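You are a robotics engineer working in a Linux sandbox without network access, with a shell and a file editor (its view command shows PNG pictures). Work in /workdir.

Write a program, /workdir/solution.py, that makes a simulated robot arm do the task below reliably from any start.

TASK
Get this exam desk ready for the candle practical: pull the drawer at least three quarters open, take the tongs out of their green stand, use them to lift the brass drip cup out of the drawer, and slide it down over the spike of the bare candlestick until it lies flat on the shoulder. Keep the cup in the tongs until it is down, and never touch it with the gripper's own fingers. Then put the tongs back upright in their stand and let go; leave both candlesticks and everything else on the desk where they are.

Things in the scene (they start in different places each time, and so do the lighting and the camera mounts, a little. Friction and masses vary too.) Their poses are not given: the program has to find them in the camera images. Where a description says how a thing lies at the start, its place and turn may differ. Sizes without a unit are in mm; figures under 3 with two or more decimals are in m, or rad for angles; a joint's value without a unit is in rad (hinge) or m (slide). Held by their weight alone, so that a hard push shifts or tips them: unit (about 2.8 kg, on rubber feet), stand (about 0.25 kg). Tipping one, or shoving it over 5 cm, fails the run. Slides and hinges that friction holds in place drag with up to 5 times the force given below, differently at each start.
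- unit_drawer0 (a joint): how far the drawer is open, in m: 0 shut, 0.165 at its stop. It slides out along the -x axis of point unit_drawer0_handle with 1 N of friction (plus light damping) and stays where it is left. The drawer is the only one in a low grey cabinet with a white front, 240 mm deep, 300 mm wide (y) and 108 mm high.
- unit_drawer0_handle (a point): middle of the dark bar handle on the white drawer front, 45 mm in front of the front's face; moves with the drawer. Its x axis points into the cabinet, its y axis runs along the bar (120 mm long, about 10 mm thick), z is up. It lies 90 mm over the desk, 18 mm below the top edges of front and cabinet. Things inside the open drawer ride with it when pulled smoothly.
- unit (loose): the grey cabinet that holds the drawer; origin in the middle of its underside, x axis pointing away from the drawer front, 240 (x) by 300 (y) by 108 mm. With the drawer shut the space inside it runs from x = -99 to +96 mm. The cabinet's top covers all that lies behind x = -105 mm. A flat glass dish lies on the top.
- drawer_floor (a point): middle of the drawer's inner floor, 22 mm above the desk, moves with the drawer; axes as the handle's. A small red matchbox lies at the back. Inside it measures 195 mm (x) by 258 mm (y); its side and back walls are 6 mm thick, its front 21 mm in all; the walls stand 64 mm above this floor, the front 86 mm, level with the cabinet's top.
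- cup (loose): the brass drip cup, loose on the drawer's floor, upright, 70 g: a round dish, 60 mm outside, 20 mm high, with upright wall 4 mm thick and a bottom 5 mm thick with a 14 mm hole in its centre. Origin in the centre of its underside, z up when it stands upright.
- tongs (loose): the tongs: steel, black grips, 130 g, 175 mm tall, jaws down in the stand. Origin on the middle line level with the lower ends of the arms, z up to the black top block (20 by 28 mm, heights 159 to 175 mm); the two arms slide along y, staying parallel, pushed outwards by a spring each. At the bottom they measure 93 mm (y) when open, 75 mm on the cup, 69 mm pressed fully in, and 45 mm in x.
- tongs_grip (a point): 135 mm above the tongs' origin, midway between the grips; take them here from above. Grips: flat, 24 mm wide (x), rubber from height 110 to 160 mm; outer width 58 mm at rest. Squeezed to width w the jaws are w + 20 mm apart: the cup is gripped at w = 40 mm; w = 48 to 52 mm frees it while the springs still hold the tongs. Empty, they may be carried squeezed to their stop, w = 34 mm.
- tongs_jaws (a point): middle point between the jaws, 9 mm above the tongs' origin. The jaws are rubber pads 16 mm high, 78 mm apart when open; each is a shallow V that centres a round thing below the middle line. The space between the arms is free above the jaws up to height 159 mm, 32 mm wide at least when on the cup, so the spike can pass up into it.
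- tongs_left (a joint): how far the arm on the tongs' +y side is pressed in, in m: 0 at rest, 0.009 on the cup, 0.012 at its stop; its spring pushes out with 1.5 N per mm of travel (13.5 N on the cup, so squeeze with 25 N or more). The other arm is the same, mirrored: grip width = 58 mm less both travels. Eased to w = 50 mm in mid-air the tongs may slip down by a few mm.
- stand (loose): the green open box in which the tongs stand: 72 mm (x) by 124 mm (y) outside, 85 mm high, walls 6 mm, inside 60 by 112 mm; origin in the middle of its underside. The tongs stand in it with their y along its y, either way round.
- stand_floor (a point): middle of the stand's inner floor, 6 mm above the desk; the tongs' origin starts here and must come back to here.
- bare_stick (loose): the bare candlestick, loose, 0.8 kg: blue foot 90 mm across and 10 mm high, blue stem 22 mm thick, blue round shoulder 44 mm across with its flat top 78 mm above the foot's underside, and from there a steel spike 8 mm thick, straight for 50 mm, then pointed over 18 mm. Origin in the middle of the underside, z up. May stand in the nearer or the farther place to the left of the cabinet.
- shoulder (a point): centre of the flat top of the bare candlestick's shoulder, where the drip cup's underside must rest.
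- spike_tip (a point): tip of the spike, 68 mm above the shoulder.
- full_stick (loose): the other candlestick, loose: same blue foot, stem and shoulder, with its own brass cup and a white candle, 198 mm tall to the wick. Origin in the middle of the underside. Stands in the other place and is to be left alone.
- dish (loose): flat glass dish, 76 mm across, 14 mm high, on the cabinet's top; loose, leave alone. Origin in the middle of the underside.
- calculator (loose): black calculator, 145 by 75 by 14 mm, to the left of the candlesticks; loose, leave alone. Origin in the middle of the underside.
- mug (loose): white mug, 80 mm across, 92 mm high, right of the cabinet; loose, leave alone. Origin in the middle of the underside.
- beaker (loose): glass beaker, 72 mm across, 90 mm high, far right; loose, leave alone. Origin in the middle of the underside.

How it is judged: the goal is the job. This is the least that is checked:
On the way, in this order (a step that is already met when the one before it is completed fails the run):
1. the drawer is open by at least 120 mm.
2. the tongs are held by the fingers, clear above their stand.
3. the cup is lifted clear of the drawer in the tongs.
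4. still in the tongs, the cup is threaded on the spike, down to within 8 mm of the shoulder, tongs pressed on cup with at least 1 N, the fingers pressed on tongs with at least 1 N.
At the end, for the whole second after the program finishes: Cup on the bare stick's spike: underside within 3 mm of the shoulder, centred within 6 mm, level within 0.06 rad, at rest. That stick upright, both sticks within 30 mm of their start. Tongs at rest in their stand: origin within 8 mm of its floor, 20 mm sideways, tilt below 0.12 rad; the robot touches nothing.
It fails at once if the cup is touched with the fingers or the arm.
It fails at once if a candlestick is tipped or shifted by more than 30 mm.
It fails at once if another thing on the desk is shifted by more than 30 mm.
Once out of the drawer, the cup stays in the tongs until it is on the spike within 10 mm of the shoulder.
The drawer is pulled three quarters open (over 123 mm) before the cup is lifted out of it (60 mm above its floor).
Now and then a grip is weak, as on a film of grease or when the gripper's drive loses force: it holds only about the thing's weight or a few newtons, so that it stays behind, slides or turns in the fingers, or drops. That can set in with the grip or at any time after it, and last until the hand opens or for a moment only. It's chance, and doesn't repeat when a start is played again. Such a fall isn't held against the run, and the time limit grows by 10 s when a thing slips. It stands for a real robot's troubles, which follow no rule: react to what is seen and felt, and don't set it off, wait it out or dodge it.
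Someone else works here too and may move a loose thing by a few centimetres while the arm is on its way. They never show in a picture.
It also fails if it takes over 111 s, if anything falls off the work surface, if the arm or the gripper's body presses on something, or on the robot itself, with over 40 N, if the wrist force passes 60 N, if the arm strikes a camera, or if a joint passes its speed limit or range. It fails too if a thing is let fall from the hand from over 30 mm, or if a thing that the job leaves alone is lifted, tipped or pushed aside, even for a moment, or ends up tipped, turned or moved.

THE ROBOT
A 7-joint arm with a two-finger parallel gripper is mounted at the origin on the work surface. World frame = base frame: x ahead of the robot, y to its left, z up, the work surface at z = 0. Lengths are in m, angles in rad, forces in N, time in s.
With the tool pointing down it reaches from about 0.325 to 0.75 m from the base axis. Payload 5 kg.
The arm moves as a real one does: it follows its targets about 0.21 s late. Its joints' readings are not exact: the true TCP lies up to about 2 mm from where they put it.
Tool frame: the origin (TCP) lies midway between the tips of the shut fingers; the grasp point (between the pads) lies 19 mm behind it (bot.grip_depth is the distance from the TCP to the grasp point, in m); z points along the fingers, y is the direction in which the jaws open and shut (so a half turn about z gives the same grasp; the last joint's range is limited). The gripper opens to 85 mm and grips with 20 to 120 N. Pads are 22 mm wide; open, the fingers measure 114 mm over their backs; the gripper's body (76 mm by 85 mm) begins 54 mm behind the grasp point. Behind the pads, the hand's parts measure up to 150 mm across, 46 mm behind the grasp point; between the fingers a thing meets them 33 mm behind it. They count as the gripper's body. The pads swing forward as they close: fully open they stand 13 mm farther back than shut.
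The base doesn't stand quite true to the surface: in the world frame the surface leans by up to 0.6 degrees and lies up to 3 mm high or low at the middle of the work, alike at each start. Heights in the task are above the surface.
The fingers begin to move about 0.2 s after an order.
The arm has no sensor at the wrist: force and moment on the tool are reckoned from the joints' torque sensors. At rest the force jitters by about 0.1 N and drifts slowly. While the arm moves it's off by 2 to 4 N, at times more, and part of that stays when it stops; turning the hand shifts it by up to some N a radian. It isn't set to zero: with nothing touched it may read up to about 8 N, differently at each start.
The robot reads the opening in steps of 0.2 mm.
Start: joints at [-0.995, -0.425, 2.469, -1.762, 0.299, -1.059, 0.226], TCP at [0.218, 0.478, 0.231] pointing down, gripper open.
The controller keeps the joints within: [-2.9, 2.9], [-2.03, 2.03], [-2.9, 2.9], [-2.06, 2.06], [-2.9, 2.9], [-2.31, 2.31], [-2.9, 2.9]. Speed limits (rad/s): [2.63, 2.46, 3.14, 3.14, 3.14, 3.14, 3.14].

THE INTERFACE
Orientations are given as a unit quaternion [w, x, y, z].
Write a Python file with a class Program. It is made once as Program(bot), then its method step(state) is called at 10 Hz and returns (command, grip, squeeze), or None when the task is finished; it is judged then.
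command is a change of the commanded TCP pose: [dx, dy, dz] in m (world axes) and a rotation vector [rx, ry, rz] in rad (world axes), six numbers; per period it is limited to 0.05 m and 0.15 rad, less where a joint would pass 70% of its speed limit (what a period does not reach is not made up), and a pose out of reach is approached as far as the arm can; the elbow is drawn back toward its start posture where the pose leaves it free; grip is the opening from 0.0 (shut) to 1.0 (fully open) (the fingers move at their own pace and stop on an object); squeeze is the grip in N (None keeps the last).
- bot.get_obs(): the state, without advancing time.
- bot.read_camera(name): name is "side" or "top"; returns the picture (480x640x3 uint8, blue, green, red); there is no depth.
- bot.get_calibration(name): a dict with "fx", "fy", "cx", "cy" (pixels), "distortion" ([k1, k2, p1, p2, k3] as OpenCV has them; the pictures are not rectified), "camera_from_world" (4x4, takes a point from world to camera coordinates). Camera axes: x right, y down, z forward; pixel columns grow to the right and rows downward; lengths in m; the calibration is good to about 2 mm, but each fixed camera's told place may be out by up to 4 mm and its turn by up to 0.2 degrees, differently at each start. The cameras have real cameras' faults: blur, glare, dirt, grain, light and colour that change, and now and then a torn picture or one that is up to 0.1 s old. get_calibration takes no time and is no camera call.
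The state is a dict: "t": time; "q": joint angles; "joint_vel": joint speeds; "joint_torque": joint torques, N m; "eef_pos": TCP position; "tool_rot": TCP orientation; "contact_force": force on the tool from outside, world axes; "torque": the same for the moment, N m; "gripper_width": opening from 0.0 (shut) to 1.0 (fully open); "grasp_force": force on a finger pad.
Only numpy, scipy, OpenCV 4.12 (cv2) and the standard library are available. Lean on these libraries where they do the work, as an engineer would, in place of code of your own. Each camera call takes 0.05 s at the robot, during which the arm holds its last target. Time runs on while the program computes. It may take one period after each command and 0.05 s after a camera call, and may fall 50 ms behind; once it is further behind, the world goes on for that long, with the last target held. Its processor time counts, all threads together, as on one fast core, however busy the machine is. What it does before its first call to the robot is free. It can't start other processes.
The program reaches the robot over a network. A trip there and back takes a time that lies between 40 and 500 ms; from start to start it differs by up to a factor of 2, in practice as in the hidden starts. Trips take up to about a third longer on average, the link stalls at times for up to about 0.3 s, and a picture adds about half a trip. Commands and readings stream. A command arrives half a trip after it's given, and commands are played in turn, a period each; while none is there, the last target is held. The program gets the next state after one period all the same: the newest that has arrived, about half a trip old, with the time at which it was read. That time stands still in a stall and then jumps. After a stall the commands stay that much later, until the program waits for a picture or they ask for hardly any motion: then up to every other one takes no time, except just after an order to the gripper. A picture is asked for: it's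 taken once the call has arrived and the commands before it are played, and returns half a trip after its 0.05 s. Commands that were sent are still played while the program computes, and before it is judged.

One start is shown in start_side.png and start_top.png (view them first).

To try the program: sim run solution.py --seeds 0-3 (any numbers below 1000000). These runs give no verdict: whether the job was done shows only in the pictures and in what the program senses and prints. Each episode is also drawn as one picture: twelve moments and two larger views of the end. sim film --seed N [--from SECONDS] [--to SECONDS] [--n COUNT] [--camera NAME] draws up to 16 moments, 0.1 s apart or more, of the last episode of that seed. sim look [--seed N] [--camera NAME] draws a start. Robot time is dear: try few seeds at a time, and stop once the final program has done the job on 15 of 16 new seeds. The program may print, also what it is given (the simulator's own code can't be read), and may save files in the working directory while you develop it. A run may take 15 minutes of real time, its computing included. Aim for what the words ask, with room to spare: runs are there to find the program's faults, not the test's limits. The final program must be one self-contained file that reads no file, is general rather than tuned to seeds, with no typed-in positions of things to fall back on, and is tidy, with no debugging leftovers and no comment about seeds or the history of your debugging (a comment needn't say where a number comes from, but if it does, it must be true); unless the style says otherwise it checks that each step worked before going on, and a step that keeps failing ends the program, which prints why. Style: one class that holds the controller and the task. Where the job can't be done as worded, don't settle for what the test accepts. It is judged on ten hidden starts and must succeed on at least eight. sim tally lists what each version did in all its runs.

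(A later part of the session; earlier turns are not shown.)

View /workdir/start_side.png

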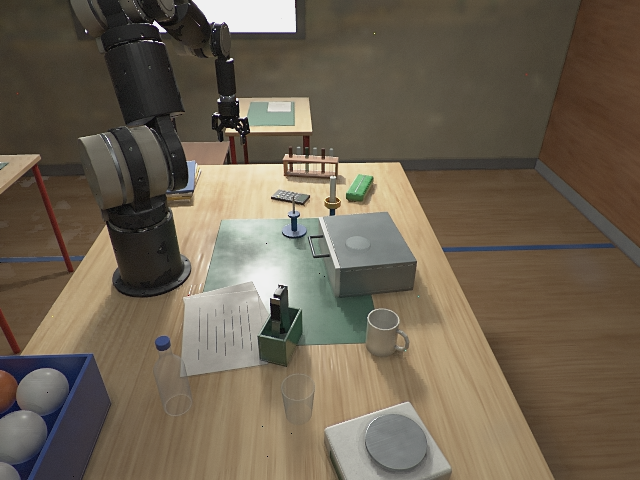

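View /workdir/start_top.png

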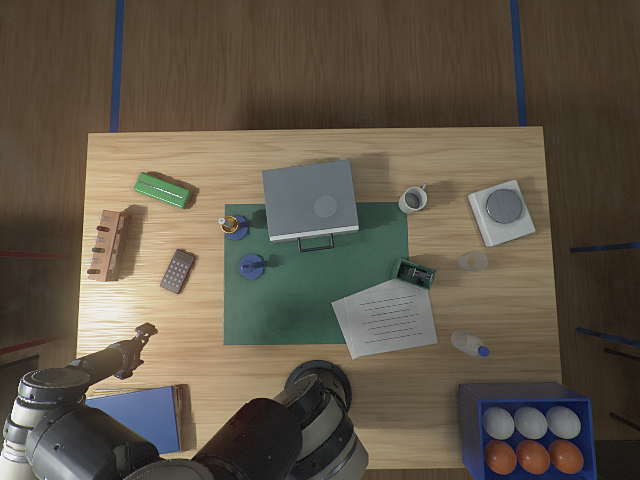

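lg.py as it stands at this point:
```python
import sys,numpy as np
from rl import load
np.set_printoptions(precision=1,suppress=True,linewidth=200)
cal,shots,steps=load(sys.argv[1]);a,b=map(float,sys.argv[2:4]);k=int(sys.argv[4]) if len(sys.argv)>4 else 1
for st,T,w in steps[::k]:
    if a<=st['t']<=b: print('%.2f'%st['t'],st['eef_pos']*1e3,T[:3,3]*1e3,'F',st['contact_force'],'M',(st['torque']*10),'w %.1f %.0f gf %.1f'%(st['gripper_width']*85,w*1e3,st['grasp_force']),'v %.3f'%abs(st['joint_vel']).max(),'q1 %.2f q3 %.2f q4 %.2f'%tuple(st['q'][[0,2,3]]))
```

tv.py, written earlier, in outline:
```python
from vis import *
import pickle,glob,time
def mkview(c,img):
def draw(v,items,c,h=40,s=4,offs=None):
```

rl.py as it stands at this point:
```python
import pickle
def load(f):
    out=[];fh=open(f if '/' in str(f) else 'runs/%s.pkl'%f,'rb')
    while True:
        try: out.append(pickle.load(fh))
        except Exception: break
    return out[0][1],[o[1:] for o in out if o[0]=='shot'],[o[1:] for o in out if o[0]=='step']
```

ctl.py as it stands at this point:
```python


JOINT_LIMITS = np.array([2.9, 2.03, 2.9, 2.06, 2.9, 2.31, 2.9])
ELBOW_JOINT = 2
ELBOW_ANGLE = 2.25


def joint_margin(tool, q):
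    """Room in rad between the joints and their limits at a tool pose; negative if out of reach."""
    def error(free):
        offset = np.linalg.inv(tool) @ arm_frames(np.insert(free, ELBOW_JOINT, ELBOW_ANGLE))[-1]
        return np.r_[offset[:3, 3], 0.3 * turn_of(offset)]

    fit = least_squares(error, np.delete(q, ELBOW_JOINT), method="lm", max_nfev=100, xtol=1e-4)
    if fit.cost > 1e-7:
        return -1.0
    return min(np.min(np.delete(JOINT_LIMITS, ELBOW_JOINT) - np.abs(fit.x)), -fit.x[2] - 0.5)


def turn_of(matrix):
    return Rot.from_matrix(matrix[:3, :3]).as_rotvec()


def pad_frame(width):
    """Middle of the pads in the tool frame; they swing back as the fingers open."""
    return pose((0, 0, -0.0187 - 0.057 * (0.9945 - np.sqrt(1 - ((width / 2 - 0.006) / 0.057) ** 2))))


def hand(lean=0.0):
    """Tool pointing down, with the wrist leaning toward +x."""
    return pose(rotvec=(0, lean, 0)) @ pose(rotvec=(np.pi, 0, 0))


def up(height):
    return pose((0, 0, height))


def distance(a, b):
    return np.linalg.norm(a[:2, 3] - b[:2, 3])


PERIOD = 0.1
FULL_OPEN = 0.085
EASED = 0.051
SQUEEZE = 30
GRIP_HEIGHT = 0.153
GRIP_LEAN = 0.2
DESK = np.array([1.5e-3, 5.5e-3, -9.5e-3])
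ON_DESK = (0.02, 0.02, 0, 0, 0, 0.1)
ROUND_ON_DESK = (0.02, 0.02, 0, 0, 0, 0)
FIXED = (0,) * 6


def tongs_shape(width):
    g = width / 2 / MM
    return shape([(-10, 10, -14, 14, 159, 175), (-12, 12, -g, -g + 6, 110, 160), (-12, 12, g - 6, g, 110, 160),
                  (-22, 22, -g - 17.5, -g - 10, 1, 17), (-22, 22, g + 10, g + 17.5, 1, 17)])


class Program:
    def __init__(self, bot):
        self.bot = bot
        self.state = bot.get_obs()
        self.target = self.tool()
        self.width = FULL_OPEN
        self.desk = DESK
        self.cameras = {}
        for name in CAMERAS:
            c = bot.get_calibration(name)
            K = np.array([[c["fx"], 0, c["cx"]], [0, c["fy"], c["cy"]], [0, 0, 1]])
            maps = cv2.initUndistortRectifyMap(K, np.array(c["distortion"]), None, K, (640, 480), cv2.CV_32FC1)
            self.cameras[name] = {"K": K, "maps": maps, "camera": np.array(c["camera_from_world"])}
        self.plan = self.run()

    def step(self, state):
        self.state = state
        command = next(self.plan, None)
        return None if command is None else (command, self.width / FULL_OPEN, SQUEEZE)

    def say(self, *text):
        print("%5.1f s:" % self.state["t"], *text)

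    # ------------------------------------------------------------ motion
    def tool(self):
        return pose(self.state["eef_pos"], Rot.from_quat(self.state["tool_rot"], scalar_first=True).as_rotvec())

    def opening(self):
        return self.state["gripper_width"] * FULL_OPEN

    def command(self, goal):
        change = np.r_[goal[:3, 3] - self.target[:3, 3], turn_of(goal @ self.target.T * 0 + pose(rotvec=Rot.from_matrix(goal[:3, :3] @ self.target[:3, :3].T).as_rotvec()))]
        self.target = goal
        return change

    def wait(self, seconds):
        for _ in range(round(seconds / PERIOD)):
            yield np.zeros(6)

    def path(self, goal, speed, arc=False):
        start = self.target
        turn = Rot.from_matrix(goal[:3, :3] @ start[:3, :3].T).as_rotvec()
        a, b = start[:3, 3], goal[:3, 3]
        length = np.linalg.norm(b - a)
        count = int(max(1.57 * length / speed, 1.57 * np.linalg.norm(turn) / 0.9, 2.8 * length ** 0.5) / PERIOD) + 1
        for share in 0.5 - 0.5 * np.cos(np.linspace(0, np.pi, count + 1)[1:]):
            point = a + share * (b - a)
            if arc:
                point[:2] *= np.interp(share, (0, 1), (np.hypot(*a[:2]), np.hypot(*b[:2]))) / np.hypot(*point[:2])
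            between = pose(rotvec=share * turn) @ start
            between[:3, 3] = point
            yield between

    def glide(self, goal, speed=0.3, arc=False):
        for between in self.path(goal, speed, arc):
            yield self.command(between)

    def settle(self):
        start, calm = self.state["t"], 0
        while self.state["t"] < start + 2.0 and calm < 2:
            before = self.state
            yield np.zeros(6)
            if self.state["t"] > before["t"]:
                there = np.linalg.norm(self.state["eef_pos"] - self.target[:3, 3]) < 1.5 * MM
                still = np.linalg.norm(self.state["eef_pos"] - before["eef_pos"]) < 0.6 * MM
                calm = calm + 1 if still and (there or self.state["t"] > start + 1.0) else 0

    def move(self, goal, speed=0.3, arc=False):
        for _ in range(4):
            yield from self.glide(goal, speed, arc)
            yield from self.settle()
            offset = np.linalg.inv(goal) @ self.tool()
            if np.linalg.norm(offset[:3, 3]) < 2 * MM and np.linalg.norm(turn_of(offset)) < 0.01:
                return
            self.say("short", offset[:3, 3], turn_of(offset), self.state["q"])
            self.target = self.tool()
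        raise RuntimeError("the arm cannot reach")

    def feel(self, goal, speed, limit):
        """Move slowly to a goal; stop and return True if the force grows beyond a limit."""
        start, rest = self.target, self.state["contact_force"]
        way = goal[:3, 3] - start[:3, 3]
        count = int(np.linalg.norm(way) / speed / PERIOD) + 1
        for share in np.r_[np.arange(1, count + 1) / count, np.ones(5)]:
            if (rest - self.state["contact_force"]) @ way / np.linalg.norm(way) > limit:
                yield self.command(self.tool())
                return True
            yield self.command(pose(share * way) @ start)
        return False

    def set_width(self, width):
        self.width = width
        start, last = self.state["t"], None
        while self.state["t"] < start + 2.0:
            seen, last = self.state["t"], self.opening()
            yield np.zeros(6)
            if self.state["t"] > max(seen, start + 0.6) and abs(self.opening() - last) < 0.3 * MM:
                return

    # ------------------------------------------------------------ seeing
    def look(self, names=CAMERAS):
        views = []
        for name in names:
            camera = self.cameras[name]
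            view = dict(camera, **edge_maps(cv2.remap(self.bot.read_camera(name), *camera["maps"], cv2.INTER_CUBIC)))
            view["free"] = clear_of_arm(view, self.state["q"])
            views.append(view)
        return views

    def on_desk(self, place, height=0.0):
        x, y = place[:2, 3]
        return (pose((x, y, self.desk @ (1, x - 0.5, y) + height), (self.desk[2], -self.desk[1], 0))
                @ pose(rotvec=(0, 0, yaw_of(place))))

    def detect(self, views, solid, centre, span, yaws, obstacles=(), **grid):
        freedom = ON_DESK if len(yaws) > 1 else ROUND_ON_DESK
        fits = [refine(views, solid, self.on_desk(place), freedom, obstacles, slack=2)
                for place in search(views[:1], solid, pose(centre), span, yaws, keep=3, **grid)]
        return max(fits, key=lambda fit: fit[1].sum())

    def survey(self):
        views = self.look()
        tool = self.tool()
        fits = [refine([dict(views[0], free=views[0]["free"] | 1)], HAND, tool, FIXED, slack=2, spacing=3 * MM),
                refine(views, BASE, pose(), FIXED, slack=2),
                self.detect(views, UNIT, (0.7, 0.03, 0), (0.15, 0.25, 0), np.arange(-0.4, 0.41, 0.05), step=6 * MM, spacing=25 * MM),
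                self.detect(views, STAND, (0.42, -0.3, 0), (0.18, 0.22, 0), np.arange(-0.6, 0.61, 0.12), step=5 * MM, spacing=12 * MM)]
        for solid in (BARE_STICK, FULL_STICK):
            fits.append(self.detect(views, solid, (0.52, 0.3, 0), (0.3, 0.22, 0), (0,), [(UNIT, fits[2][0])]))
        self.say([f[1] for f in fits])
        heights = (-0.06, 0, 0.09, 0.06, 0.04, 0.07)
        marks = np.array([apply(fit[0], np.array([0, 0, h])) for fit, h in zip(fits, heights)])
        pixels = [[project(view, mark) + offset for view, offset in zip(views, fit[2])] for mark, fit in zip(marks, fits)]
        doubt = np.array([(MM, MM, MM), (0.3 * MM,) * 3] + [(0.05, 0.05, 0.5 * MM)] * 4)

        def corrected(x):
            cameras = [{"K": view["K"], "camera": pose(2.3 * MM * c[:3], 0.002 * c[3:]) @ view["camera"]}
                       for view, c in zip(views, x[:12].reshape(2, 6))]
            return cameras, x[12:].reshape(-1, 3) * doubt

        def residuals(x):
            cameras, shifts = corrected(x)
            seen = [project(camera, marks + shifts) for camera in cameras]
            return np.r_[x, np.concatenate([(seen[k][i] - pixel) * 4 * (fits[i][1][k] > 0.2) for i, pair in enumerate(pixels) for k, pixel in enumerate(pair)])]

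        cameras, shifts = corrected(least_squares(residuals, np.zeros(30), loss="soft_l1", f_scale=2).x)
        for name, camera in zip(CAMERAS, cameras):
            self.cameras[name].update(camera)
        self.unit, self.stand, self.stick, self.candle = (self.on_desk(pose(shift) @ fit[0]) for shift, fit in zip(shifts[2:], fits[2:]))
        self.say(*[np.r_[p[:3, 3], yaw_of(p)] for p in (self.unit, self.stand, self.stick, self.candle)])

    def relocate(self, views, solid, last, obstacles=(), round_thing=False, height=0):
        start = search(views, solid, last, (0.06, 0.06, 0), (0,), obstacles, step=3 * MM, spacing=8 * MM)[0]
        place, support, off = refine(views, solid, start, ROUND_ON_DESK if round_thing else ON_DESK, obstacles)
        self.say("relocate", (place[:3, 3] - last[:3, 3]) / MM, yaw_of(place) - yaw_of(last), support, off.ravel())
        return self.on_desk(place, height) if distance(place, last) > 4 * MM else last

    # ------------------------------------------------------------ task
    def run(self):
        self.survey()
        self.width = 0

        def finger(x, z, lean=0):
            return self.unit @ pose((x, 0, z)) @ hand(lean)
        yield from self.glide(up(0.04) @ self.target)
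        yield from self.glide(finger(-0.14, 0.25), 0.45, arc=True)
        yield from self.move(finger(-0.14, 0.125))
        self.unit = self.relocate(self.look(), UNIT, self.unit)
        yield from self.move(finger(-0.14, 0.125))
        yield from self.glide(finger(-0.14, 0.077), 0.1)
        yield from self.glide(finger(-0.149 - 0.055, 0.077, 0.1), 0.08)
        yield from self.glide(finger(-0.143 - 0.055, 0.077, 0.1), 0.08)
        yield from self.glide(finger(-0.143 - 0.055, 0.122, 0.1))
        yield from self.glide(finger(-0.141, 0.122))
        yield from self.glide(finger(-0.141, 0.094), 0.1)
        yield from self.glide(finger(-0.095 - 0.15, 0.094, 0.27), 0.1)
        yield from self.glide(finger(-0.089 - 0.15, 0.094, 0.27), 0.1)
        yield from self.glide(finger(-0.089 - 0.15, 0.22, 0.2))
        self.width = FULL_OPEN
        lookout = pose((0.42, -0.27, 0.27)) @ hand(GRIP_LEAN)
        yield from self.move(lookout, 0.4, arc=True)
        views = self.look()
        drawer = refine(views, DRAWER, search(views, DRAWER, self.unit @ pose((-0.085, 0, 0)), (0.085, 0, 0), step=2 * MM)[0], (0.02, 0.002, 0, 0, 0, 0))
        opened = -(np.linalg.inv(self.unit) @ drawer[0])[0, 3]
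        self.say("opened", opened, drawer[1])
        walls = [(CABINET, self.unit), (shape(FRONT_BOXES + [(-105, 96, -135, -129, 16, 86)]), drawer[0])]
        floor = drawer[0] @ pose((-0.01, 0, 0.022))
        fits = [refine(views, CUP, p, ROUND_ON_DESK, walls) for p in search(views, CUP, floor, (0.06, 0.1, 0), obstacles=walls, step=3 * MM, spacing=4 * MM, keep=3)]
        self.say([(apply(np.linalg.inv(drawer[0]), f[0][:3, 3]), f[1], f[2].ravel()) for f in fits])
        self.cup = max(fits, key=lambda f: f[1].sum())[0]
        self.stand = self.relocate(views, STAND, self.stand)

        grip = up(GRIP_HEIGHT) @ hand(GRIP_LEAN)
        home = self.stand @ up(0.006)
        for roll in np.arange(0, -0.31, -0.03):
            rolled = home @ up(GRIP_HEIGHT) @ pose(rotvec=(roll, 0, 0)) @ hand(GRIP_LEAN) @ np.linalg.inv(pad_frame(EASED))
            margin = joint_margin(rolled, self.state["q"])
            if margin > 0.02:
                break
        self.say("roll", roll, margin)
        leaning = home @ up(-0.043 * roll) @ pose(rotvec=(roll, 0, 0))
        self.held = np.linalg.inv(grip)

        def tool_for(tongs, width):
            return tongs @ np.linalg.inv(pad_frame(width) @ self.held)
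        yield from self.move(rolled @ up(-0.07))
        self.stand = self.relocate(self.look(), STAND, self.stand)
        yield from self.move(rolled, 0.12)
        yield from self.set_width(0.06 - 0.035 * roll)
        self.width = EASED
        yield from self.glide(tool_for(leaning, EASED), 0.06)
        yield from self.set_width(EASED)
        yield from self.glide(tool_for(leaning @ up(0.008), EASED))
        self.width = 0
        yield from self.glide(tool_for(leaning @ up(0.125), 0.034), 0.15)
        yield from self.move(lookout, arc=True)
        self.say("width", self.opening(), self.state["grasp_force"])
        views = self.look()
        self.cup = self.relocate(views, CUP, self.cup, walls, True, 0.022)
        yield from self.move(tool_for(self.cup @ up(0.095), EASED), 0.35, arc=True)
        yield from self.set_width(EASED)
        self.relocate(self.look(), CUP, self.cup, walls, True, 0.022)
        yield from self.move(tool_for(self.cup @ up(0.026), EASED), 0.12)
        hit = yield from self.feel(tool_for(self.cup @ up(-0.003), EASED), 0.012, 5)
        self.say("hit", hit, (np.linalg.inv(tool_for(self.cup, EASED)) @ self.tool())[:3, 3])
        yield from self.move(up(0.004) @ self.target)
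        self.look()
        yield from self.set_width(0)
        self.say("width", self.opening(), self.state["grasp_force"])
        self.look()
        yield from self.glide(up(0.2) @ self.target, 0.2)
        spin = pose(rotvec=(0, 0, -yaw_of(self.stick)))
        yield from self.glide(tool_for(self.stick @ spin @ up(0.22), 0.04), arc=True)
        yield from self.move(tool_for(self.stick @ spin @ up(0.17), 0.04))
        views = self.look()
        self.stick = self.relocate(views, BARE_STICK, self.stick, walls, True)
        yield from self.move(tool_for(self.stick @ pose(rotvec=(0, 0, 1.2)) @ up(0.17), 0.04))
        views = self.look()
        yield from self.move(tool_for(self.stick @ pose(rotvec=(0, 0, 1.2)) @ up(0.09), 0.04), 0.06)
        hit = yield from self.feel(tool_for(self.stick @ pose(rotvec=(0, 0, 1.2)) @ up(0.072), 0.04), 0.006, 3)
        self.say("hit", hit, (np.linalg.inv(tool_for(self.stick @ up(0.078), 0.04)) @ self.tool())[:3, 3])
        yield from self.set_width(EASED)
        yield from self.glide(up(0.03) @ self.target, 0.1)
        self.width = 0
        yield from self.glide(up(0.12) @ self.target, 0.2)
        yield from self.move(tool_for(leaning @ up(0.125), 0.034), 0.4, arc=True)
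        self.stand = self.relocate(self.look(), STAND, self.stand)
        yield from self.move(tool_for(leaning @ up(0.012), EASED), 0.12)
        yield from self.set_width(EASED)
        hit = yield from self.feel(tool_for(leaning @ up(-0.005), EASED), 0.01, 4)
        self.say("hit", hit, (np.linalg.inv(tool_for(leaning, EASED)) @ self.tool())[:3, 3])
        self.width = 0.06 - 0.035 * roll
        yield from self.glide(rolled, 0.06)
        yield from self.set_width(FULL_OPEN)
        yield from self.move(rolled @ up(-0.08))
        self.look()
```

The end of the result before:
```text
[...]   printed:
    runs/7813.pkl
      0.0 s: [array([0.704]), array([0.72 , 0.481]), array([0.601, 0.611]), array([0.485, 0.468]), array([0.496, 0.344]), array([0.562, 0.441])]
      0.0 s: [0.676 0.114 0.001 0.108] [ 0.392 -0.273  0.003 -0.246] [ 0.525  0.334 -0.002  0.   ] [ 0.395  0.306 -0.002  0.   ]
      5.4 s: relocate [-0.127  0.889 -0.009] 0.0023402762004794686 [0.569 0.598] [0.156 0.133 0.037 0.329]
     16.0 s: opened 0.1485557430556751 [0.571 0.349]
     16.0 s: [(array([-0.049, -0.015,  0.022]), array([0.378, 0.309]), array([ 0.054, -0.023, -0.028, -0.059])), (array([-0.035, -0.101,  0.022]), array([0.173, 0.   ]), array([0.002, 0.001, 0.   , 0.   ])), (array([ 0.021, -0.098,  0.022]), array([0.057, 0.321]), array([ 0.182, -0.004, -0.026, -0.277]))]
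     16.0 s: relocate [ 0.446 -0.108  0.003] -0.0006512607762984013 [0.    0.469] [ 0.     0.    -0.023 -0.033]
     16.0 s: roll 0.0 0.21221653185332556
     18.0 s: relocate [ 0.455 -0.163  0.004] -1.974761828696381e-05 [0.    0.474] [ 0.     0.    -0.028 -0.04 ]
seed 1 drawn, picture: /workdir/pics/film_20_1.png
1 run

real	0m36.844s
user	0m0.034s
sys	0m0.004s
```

```bash
cd /workdir; python3 lg.py 7813 20.3 26; python3 - <<'E'
import cv2
im=cv2.imread('/workdir/pics/film_20_1.png');print(im.shape)
cv2.imwrite('/workdir/v.png',cv2.resize(im[880:1040,790:910],None,fx=7,fy=7,interpolation=cv2.INTER_CUBIC))
E
```

View /workdir/v.png

```text
20.39 [ 387.1 -270.3  141.5] [ 386.8 -270.5  141.1] F [-4.7 -4.4 -1.5] M [-1.3  1.8 -4.9] w 85.0 60 gf 0.0 v 0.002 q1 -2.79 q3 2.54 q4 -1.81
20.49 [ 387.  -270.3  141.4] [ 386.8 -270.5  141.1] F [-4.7 -4.5 -1.6] M [-1.3  1.8 -4.9] w 85.0 60 gf 0.0 v 0.002 q1 -2.79 q3 2.54 q4 -1.81
20.59 [ 387.  -270.3  141.3] [ 386.8 -270.5  141.1] F [-4.6 -4.7 -1.5] M [-1.5  1.5 -4.9] w 81.6 60 gf 0.0 v 0.003 q1 -2.79 q3 2.54 q4 -1.81
20.69 [ 386.9 -270.3  141.2] [ 386.8 -270.5  141.1] F [-4.7 -4.9 -1.4] M [-1.7  1.4 -5.2] w 68.3 60 gf 0.0 v 0.003 q1 -2.79 q3 2.54 q4 -1.81
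20.79 [ 386.9 -270.3  141.2] [ 386.8 -270.5  141.1] F [-4.8 -5.  -0.8] M [-2.2  1.6 -5. ] w 60.1 60 gf 0.1 v 0.001 q1 -2.79 q3 2.54 q4 -1.81
20.89 [ 386.9 -270.4  141.2] [ 386.8 -270.5  141.1] F [-4.8 -5.1 -1. ] M [-2.3  1.7 -5.1] w 59.9 51 gf 0.1 v 0.001 q1 -2.79 q3 2.54 q4 -1.81
20.99 [ 386.9 -270.4  141.2] [ 386.8 -270.5  141.1] F [-4.7 -5.2 -1.1] M [-2.2  1.7 -5. ] w 59.9 51 gf 0.1 v 0.000 q1 -2.79 q3 2.54 q4 -1.81
21.09 [ 386.8 -270.3  141.2] [ 386.8 -270.5  141.1] F [-4.8 -5.1 -1. ] M [-2.2  1.6 -5.1] w 59.9 51 gf 0.1 v 0.001 q1 -2.79 q3 2.54 q4 -1.81
21.19 [ 386.8 -270.4  141.2] [ 386.8 -270.5  141.1] F [-4.8 -5.1 -0.8] M [-2.2  1.7 -5. ] w 59.9 51 gf 0.1 v 0.000 q1 -2.79 q3 2.54 q4 -1.81
21.29 [ 386.9 -270.3  141.2] [ 386.8 -270.5  141.1] F [-4.6 -2.7  1.5] M [ 1.9  1.8 -5.7] w 56.5 51 gf 1.5 v 0.008 q1 -2.79 q3 2.54 q4 -1.81
21.39 [ 386.9 -270.3  141.2] [ 386.8 -270.5  141.1] F [-4.6 -4.2 12.1] M [ 2.2  4.9 -5.3] w 51.2 51 gf 6.3 v 0.001 q1 -2.79 q3 2.54 q4 -1.81
21.49 [ 386.9 -270.4  141.2] [ 386.8 -270.5  141.1] F [-4.6 -4.2 12.2] M [ 2.3  4.9 -5.4] w 51.2 51 gf 6.4 v 0.001 q1 -2.79 q3 2.54 q4 -1.81
21.59 [ 386.9 -270.3  141.2] [ 386.8 -270.5  141.1] F [-4.5 -4.2 12.2] M [ 2.2  4.9 -5.4] w 51.2 51 gf 6.4 v 0.001 q1 -2.79 q3 2.54 q4 -1.81
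21.69 [ 386.9 -270.3  141.2] [ 386.8 -270.5  143.1] F [-4.6 -4.  12.3] M [ 2.2  4.9 -5.4] w 51.2 51 gf 6.4 v 0.001 q1 -2.79 q3 2.54 q4 -1.81
21.79 [ 386.9 -270.3  141.2] [ 386.8 -270.5  147.1] F [-4.5 -4.1 12.1] M [ 2.2  4.9 -5.3] w 51.2 51 gf 6.4 v 0.000 q1 -2.79 q3 2.54 q4 -1.81
21.89 [ 386.9 -270.4  141.2] [ 386.8 -270.5  149.1] F [-4.6 -4.2 12.1] M [ 2.3  4.9 -5.4] w 51.2 51 gf 6.4 v 0.001 q1 -2.79 q3 2.54 q4 -1.81
21.99 [ 386.9 -270.3  141.2] [ 386.7 -270.5  150.8] F [-4.6 -4.3 12. ] M [ 2.1  4.8 -5.3] w 51.2 0 gf 6.4 v 0.001 q1 -2.79 q3 2.54 q4 -1.81
22.09 [ 386.5 -270.1  141.6] [ 386.7 -270.4  155.9] F [-4.1 -4.5 -2.5] M [-1.9  0.2 -4.9] w 51.2 0 gf 4.9 v 0.050 q1 -2.79 q3 2.53 q4 -1.81
22.19 [ 385.4 -270.4  144.1] [ 386.7 -270.3  164.1] F [-4.9 -4.3 -2.8] M [-1.6  1.4 -4.7] w 51.2 0 gf 4.9 v 0.066 q1 -2.78 q3 2.53 q4 -1.81
22.29 [ 386.3 -270.5  147.3] [ 386.7 -270.2  174.8] F [-4.3 -4.5 -2.2] M [-1.8  0.7 -4.7] w 51.2 0 gf 4.9 v 0.059 q1 -2.78 q3 2.53 q4 -1.81
22.39 [ 386.8 -270.1  150.1] [ 386.7 -270.1  187.6] F [-4.1 -3.9 -2.6] M [-1.6  0.4 -4.2] w 47.6 0 gf 7.3 v 0.076 q1 -2.78 q3 2.52 q4 -1.80
22.49 [ 386.5 -270.1  153.9] [ 386.7 -270.   201.5] F [-4.3 -3.9 -2.5] M [-1.6  0.4 -4.2] w 33.2 0 gf 17.9 v 0.131 q1 -2.77 q3 2.52 q4 -1.80
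(1125, 1200, 3)
```

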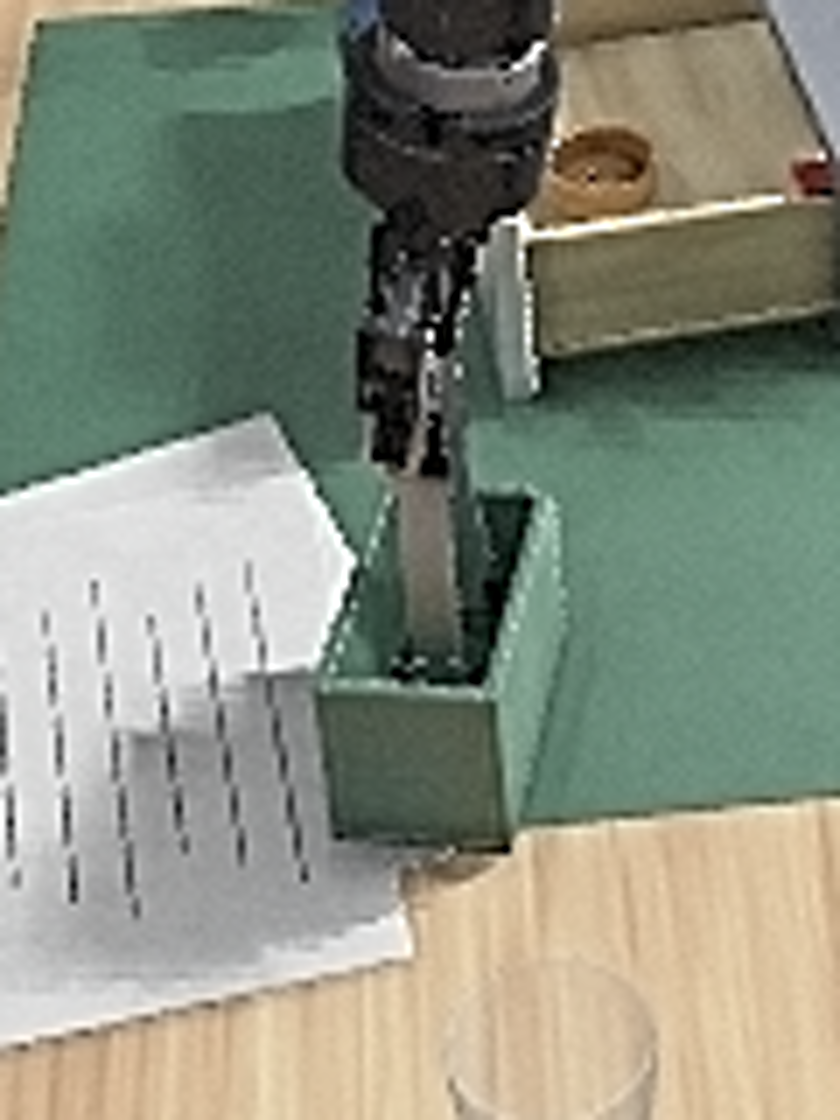

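```bash
cd /workdir; python3 - <<'E'
s=open('ctl.py').read()
s=s.replace("GRIP_HEIGHT = 0.153","GRIP_HEIGHT = 0.159").replace("SQUEEZE = 30","SQUEEZE = 26")
s=s.replace('''        return None if command is None else (command, self.width / FULL_OPEN, SQUEEZE)''','''        if self.gentle and self.width < self.order:
            self.order = max(self.width, min(self.order - 0.003, 0.062))
        else:
            self.order = self.width
        return None if command is None else (command, self.order / FULL_OPEN, SQUEEZE)''')
s=s.replace("        self.desk = DESK\n","        self.desk = DESK\n        self.gentle = False\n        self.order = FULL_OPEN\n")
s=s.replace("        grip = up(GRIP","        self.gentle = True\n        grip = up(GRIP")
s=s.replace('''        self.width = 0
        yield from self.glide(tool_for(leaning''','''        self.width = 0.036
        yield from self.glide(tool_for(leaning''').replace("self.set_width(0)","self.set_width(0.036)").replace('''        self.width = 0
        yield from self.glide(up(0.12)''','''        self.width = 0.036
        yield from self.glide(up(0.12)''')
open('ctl.py','w').write(s)
E
cat vis.py ctl.py devtail.py > dev.py; time sim run dev.py --seeds 1
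```

```text
seed 1: ran (65.51 s, 0.33 s of it while the program computed)
  peaks (forces smoothed over 0.04 s; joint_speed as a share of its limit): {'wrist_N': 12.91, 'joint_speed': 0.31}
  printed:
    runs/7813.pkl
      0.0 s: [array([0.704]), array([0.72 , 0.481]), array([0.601, 0.611]), array([0.485, 0.468]), array([0.496, 0.344]), array([0.562, 0.441])]
      0.0 s: [0.676 0.114 0.001 0.108] [ 0.392 -0.273  0.003 -0.246] [ 0.525  0.334 -0.002  0.   ] [ 0.395  0.306 -0.002  0.   ]
      5.3 s: relocate [-0.196  0.85  -0.009] 0.0028055384376025894 [0.566 0.6  ] [0.154 0.144 0.051 0.317]
     15.9 s: opened 0.14858373639927747 [0.571 0.351]
     15.9 s: [(array([-0.05 , -0.007,  0.022]), array([0.368, 0.354]), array([-0.08 , -0.045, -0.031,  0.15 ])), (array([-0.035, -0.026,  0.022]), array([0.163, 0.121]), array([ 0.159, -0.009, -0.03 , -0.268])), (array([ 0.02 , -0.098,  0.022]), array([0.066, 0.336]), array([ 0.18 , -0.004, -0.026, -0.274]))]
     15.9 s: relocate [ 0.453 -0.073  0.003] -0.0007590907236027511 [0.    0.471] [ 0.     0.    -0.023 -0.034]
     15.9 s: roll 0.0 0.21527459452819953
     17.9 s: relocate [ 0.472 -0.033  0.003] -0.00044733042436087556 [0.    0.473] [ 0.     0.    -0.023 -0.026]
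     24.5 s: width 0.03622950819672131 15.699331797659397
     24.5 s: relocate [ 0.049  0.114 -0.001] 0.0 [0.369 0.388] [-0.067 -0.072 -0.059  0.133]
     28.2 s: relocate [ 1.933 -5.014  0.058] 0.0 [0.486 0.358] [-0.075  0.015  0.023  0.154]
     31.5 s: hit True [-0.003 -0.    -0.017]
     33.0 s: width 0.050960187353629983 5.055548865348101
     38.2 s: relocate [0.028 0.007 0.   ] 0.0 [0.436 0.135] [-0.009 -0.062 -0.066  0.062]
     41.1 s: short [ 0. -0. -0.] [0.007 0.001 0.026] [-1.944 -0.783  2.756 -0.881  0.207 -1.715 -0.272]
     44.6 s: short [ 0.  0. -0.] [-0.007  0.    -0.026] [-1.872 -0.838  2.646 -1.087  0.285 -1.486 -0.393]
     44.9 s: short [0. 0. 0.] [-0.006  0.    -0.023] [-1.87  -0.84   2.641 -1.088  0.29  -1.486 -0.393]
     48.7 s: hit False [0.004 0.004 0.006]
     54.1 s: short [ 0.    -0.001  0.   ] [ 0.005 -0.001  0.021] [-2.648 -0.478  2.314 -1.656  0.338 -1.364 -0.146]
     54.4 s: short [-0.  0.  0.] [ 0.005 -0.001  0.021] [-2.653 -0.472  2.324 -1.658  0.331 -1.363 -0.14 ]
     54.7 s: relocate [-0.124 -0.215  0.001] 0.0025772453394081463 [0.388 0.469] [ 0.063  0.227  0.144 -0.068]
     57.5 s: short [-0.     0.    -0.001] [-0.004  0.002 -0.019] [-2.763 -0.616  2.503 -1.801  0.402 -1.064 -0.213]
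     57.8 s: short [-0.  0. -0.] [-0.003  0.001 -0.017] [-2.763 -0.617  2.503 -1.801  0.403 -1.063 -0.212]
     60.5 s: hit True [0.    0.    0.001]
     62.8 s: short [-0.    -0.     0.001] [ 0.002 -0.004  0.018] [-2.739 -0.562  2.433 -1.668  0.364 -1.257 -0.149]
     63.1 s: short [0.    0.    0.001] [ 0.002 -0.002  0.017] [-2.739 -0.56   2.433 -1.668  0.362 -1.257 -0.15 ]
seed 1 drawn, picture: /workdir/pics/film_21_1.png
1 run

real	1m9.669s
user	0m0.024s
sys	0m0.019s
```

```bash
cd /workdir; cat > sh.py <<'E'
import sys
from tv import *
from rl import load
cal,shots,steps=load(sys.argv[1]);ims=[]
lo,hi=(map(float,sys.argv[2:4]) if len(sys.argv)>3 else (0,999))
for n,im,st,vs,cam in shots:
    if not lo<=st['t']<=hi: continue
    v=mkview(cal[n],im);v['camera']=cam
    c=st['eef_pos']-[0,0,.11];uv=project(v,c);s=4;h=48
    o=cv2.warpAffine(v['im'],np.array([[s,0,h*s-uv[0]*s],[0,s,h*s-uv[1]*s]]),(2*h*s,2*h*s),flags=cv2.INTER_CUBIC)
    o=(255*(o/255)**.8).astype('u1');cv2.putText(o,'%s %.1f'%(n,st['t']),(4,16),0,.6,(0,255,255),2);ims.append(o)
while len(ims)%5: ims.append(ims[0]*0)
cv2.imwrite('v.png',np.vstack([np.hstack(ims[i:i+5]) for i in range(0,len(ims),5)]))
E
python3 sh.py 7813 15 99; python3 lg.py 7813 29.5 33.5;  python3 lg.py 7813 58 63 2
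```

View /workdir/v.png

```text
29.54 [473.8  88.7 236.3] [473.8  88.  192.7] F [-2.1 -3.9 -1.2] M [-1.2 -0.8 -3.2] w 51.0 51 gf 4.9 v 0.226 q1 -2.05 q3 2.53 q4 -1.64
29.64 [473.7  88.4 226.2] [473.8  87.9 187.8] F [-2.7 -4.6 -1.5] M [-1.5 -0.6 -3.9] w 51.0 51 gf 4.9 v 0.249 q1 -2.06 q3 2.54 q4 -1.65
29.74 [473.6  88.2 215.8] [473.8  87.9 186.1] F [-3.6 -4.7 -2.7] M [-1.4  0.6 -4.2] w 51.0 51 gf 4.9 v 0.247 q1 -2.07 q3 2.55 q4 -1.66
29.84 [473.6  88.  206.1] [473.8  87.9 186.1] F [-3.1 -4.3 -2.8] M [-1.2  0.4 -3.6] w 51.0 51 gf 4.9 v 0.223 q1 -2.08 q3 2.56 q4 -1.67
29.94 [473.6  87.8 197.8] [473.8  87.9 186.1] F [-3.4 -3.9 -2.3] M [-1.2  0.2 -3.6] w 51.0 51 gf 4.9 v 0.176 q1 -2.08 q3 2.57 q4 -1.68
30.04 [473.7  87.7 191.7] [473.8  87.9 186.1] F [-3.6 -4.6 -2. ] M [-1.5 -0.  -4.1] w 51.0 51 gf 4.9 v 0.115 q1 -2.09 q3 2.57 q4 -1.69
30.14 [473.7  87.7 188.4] [473.8  87.9 186.1] F [-3.9 -4.2 -2. ] M [-1.4 -0.  -3.8] w 51.0 51 gf 4.9 v 0.056 q1 -2.09 q3 2.58 q4 -1.69
30.24 [473.9  88.  187.2] [473.8  87.9 186.1] F [-3.5 -3.4 -2.2] M [-1.   0.2 -3.2] w 51.0 51 gf 4.9 v 0.025 q1 -2.09 q3 2.58 q4 -1.69
30.34 [474.   88.3 186.9] [473.8  87.9 186.1] F [-3.7 -3.5 -2.2] M [-1.1  0.3 -3.3] w 51.0 51 gf 4.9 v 0.010 q1 -2.09 q3 2.58 q4 -1.69
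30.44 [474.   88.4 186.7] [473.8  87.9 185. ] F [-3.2 -3.3 -2.1] M [-0.9  0.2 -3. ] w 51.0 51 gf 4.9 v 0.007 q1 -2.09 q3 2.58 q4 -1.69
30.54 [474.   88.4 186.6] [473.8  87.9 183.8] F [-3.2 -3.3 -2.1] M [-0.9  0.2 -3. ] w 51.0 51 gf 4.9 v 0.004 q1 -2.09 q3 2.58 q4 -1.69
30.64 [473.9  88.4 186.5] [473.8  87.9 182.7] F [-3.4 -3.3 -2.3] M [-0.9  0.3 -3. ] w 51.0 51 gf 4.9 v 0.004 q1 -2.09 q3 2.58 q4 -1.69
30.74 [473.9  88.4 186.4] [473.9  87.8 181.5] F [-3.3 -3.  -2.2] M [-0.8  0.3 -2.8] w 51.0 51 gf 4.9 v 0.010 q1 -2.09 q3 2.58 q4 -1.69
30.84 [474.   88.4 185.9] [473.9  87.8 180.3] F [-2.9 -3.1 -2. ] M [-0.8  0.  -2.9] w 51.0 51 gf 4.9 v 0.021 q1 -2.09 q3 2.58 q4 -1.69
30.94 [474.1  88.1 184.8] [473.9  87.8 179.2] F [-3.  -3.3 -2.3] M [-1.   0.  -2.9] w 51.0 51 gf 4.9 v 0.024 q1 -2.09 q3 2.58 q4 -1.70
31.04 [473.9  88.  183.5] [473.9  87.8 178. ] F [-3.1 -3.8 -2.3] M [-1.1  0.1 -3.3] w 51.0 51 gf 4.9 v 0.026 q1 -2.09 q3 2.58 q4 -1.70
31.14 [473.9  88.  182.2] [473.9  87.8 176.9] F [-3.3 -3.6 -2.4] M [-1.   0.2 -3.2] w 51.0 51 gf 4.9 v 0.028 q1 -2.10 q3 2.59 q4 -1.70
31.24 [473.9  88.  181. ] [473.9  87.8 175.7] F [-3.3 -3.9 -2.2] M [-1.1  0.2 -3.4] w 51.0 51 gf 4.9 v 0.030 q1 -2.10 q3 2.59 q4 -1.70
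31.34 [473.9  88.  180. ] [473.9  87.8 174.5] F [-3.8 -3.6  2.4] M [-0.6  2.4 -4.1] w 51.0 51 gf 4.6 v 0.023 q1 -2.10 q3 2.59 q4 -1.70
31.44 [474.   88.1 179. ] [474.   88.1 179. ] F [-4.  -3.8  6. ] M [-2.6  3.5 -4.1] w 51.0 51 gf 4.7 v 0.027 q1 -2.10 q3 2.59 q4 -1.70
31.54 [474.   88.  177.9] [474.   88.1 181. ] F [-3.2 -5.4 -1.8] M [-4.5 -0.5 -3.8] w 51.0 51 gf 5.4 v 0.038 q1 -2.10 q3 2.59 q4 -1.70
31.64 [474.   88.  176.6] [474.   88.1 183. ] F [-3.9 -4.2 -2. ] M [-1.3  0.4 -3.9] w 51.0 51 gf 5.1 v 0.026 q1 -2.10 q3 2.59 q4 -1.70
31.74 [473.8  87.9 175.7] [474.   88.1 183. ] F [-4.  -4.2 -2.3] M [-1.3  0.6 -3.7] w 51.0 51 gf 5.1 v 0.005 q1 -2.10 q3 2.59 q4 -1.70
31.84 [473.2  87.8 176.4] [474.   88.1 183. ] F [-4.2 -4.1 -2.1] M [-1.2  0.5 -3.8] w 51.0 51 gf 5.1 v 0.060 q1 -2.10 q3 2.59 q4 -1.70
31.94 [473.5  87.5 178.9] [474.   88.1 183. ] F [-3.8 -3.4 -2.9] M [-0.8  0.9 -3.1] w 51.0 51 gf 5.1 v 0.050 q1 -2.10 q3 2.59 q4 -1.70
32.04 [474.   88.1 181.6] [474.   88.1 183. ] F [-3.1 -3.8 -2.3] M [-1.   0.5 -3.3] w 51.0 51 gf 5.1 v 0.043 q1 -2.10 q3 2.59 q4 -1.70
32.14 [474.2  88.6 183. ] [474.   88.1 183. ] F [-3.6 -3.9 -2.7] M [-1.   0.9 -3.6] w 51.0 51 gf 5.1 v 0.015 q1 -2.10 q3 2.59 q4 -1.70
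32.24 [474.1  88.6 183.3] [474.   88.1 183. ] F [-3.6 -4.2 -2.7] M [-1.1  0.7 -3.7] w 51.0 51 gf 5.1 v 0.006 q1 -2.10 q3 2.59 q4 -1.70
32.34 [474.1  88.5 183.2] [474.   88.1 183. ] F [-3.7 -3.9 -2.8] M [-1.   0.8 -3.6] w 51.0 36 gf 5.1 v 0.004 q1 -2.10 q3 2.59 q4 -1.70
33.03 [474.1  88.2 183.1] [474.   88.1 185. ] F [-3.9 -4.1 -2.5] M [-1.1  0.7 -3.7] w 51.0 36 gf 5.1 v 0.001 q1 -2.10 q3 2.59 q4 -1.70
58.02 [ 386.1 -270.5  158.3] [ 386.7 -270.4  159.1] F [-4.8 -2.2 -1.7] M [-1.1  0.4 -3.4] w 36.2 36 gf 15.8 v 0.023 q1 -2.77 q3 2.50 q4 -1.80
58.23 [ 386.6 -270.2  158.4] [ 386.7 -270.4  159.1] F [-4.8 -2.2 -2.1] M [-1.1  0.7 -3.6] w 36.2 51 gf 15.8 v 0.038 q1 -2.77 q3 2.50 q4 -1.79
58.42 [ 386.6 -270.3  158.3] [ 386.7 -270.4  159.1] F [-4.8 -2.1 -2.2] M [-0.8  0.8 -3.4] w 36.2 51 gf 15.8 v 0.005 q1 -2.77 q3 2.50 q4 -1.79
58.62 [ 386.7 -270.2  158.3] [ 386.7 -270.4  159.1] F [-4.9 -1.9 -2.3] M [-0.8  0.8 -3.4] w 51.0 51 gf 5.2 v 0.001 q1 -2.77 q3 2.50 q4 -1.79
58.83 [ 386.7 -270.2  158.4] [ 386.7 -270.4  158.1] F [-4.8 -2.1 -2.3] M [-0.8  0.9 -3.3] w 51.0 51 gf 5.1 v 0.001 q1 -2.77 q3 2.50 q4 -1.79
59.02 [ 386.7 -270.2  158.4] [ 386.7 -270.4  156.2] F [-4.8 -2.1 -2.5] M [-0.8  0.9 -3.4] w 51.0 51 gf 5.1 v 0.001 q1 -2.77 q3 2.50 q4 -1.79
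59.23 [ 386.6 -270.2  158.2] [ 386.7 -270.4  154.3] F [-5.  -2.2 -2.4] M [-0.7  1.  -3.4] w 51.0 51 gf 5.1 v 0.009 q1 -2.77 q3 2.50 q4 -1.79
59.42 [ 387.2 -270.4  156.4] [ 386.7 -270.4  152.5] F [-4.2 -2.3 -2.2] M [-1.   0.5 -3.3] w 51.0 51 gf 5.1 v 0.023 q1 -2.77 q3 2.50 q4 -1.79
59.62 [ 386.8 -270.3  154.2] [ 386.7 -270.5  150.6] F [-3.9 -2.4 -2.3] M [-0.9  0.5 -3.2] w 51.0 51 gf 5.1 v 0.023 q1 -2.77 q3 2.50 q4 -1.79
59.83 [ 386.8 -270.3  152.4] [ 386.8 -270.5  148.7] F [-4.1 -2.8 -2.8] M [-0.9  0.9 -3.5] w 51.0 51 gf 5.1 v 0.022 q1 -2.77 q3 2.51 q4 -1.80
60.02 [ 386.8 -270.3  150.5] [ 386.8 -270.5  146.8] F [-4.5 -2.8 -3. ] M [-0.9  1.1 -3.7] w 51.0 51 gf 5.1 v 0.022 q1 -2.77 q3 2.51 q4 -1.80
60.23 [ 386.8 -270.3  148.5] [ 386.8 -270.5  144.9] F [-5.1 -3.3 -3. ] M [-1.   1.3 -4.1] w 51.0 51 gf 5.1 v 0.021 q1 -2.78 q3 2.51 q4 -1.80
60.42 [ 386.8 -270.4  146.8] [ 386.8 -270.4  146.8] F [-5.5 -4.7  4. ] M [-2.3  4.4 -3.9] w 51.0 51 gf 4.2 v 0.020 q1 -2.78 q3 2.51 q4 -1.80
60.62 [ 386.9 -270.6  145. ] [ 386.8 -270.5  147.1] F [-5.4 -4.8  7.3] M [-1.3  5.1 -4.3] w 51.0 85 gf 4.7 v 0.022 q1 -2.78 q3 2.52 q4 -1.80
60.83 [ 386.3 -270.3  144.4] [ 386.8 -270.5  147.1] F [-5.4 -3.5 -3.4] M [-0.7  2.2 -4.7] w 51.0 85 gf 4.9 v 0.022 q1 -2.78 q3 2.51 q4 -1.80
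61.02 [ 386.3 -270.4  145.6] [ 386.8 -270.5  147.1] F [-5.2 -3.5 -1.6] M [-0.9  2.  -4.4] w 63.5 85 gf 0.0 v 0.022 q1 -2.78 q3 2.51 q4 -1.80
61.23 [ 386.8 -270.2  146.4] [ 386.8 -270.5  147.1] F [-5.5 -3.6 -1.7] M [-1.   2.1 -4.7] w 85.0 85 gf 0.0 v 0.004 q1 -2.78 q3 2.51 q4 -1.80
61.42 [ 386.8 -270.2  146.4] [ 389.  -270.9  158.6] F [-5.6 -3.7 -1.7] M [-1.1  2.2 -4.8] w 85.0 85 gf 0.0 v 0.001 q1 -2.78 q3 2.51 q4 -1.80
61.62 [ 386.7 -270.3  146.7] [ 394.3 -272.   186.3] F [-5.4 -3.4 -1.8] M [-0.9  2.1 -4.6] w 85.0 85 gf 0.0 v 0.029 q1 -2.78 q3 2.51 q4 -1.80
61.83 [ 387.4 -270.9  154.1] [ 399.6 -273.2  214.1] F [-4.8 -3.7 -1.6] M [-1.4  1.3 -4.3] w 85.0 85 gf 0.0 v 0.221 q1 -2.77 q3 2.50 q4 -1.79
62.02 [ 393.1 -271.6  177.9] [ 401.7 -273.6  225.6] F [-4.5 -4.4 -1.3] M [-1.5  1.4 -4.8] w 85.0 85 gf 0.0 v 0.370 q1 -2.76 q3 2.48 q4 -1.75
62.23 [ 399.3 -272.3  205.8] [ 401.7 -273.6  225.6] F [-3.5 -2.9 -0.6] M [-1.1  0.7 -3.4] w 85.0 85 gf 0.0 v 0.323 q1 -2.75 q3 2.45 q4 -1.71
62.42 [ 402.1 -273.   221.7] [ 401.7 -273.6  225.6] F [-4.  -3.8 -1.5] M [-1.   1.6 -4.2] w 85.0 85 gf 0.0 v 0.109 q1 -2.74 q3 2.43 q4 -1.68
62.62 [ 401.5 -273.3  224. ] [ 401.7 -273.6  225.6] F [-4.3 -3.7 -1.8] M [-1.   1.5 -4.2] w 85.0 85 gf 0.0 v 0.019 q1 -2.74 q3 2.43 q4 -1.67
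62.83 [ 401.5 -273.5  224.4] [ 401.7 -273.6  225.6] F [-3.8 -4.1 -1.9] M [-1.2  1.4 -4.2] w 85.0 85 gf 0.0 v 0.003 q1 -2.74 q3 2.43 q4 -1.67
```

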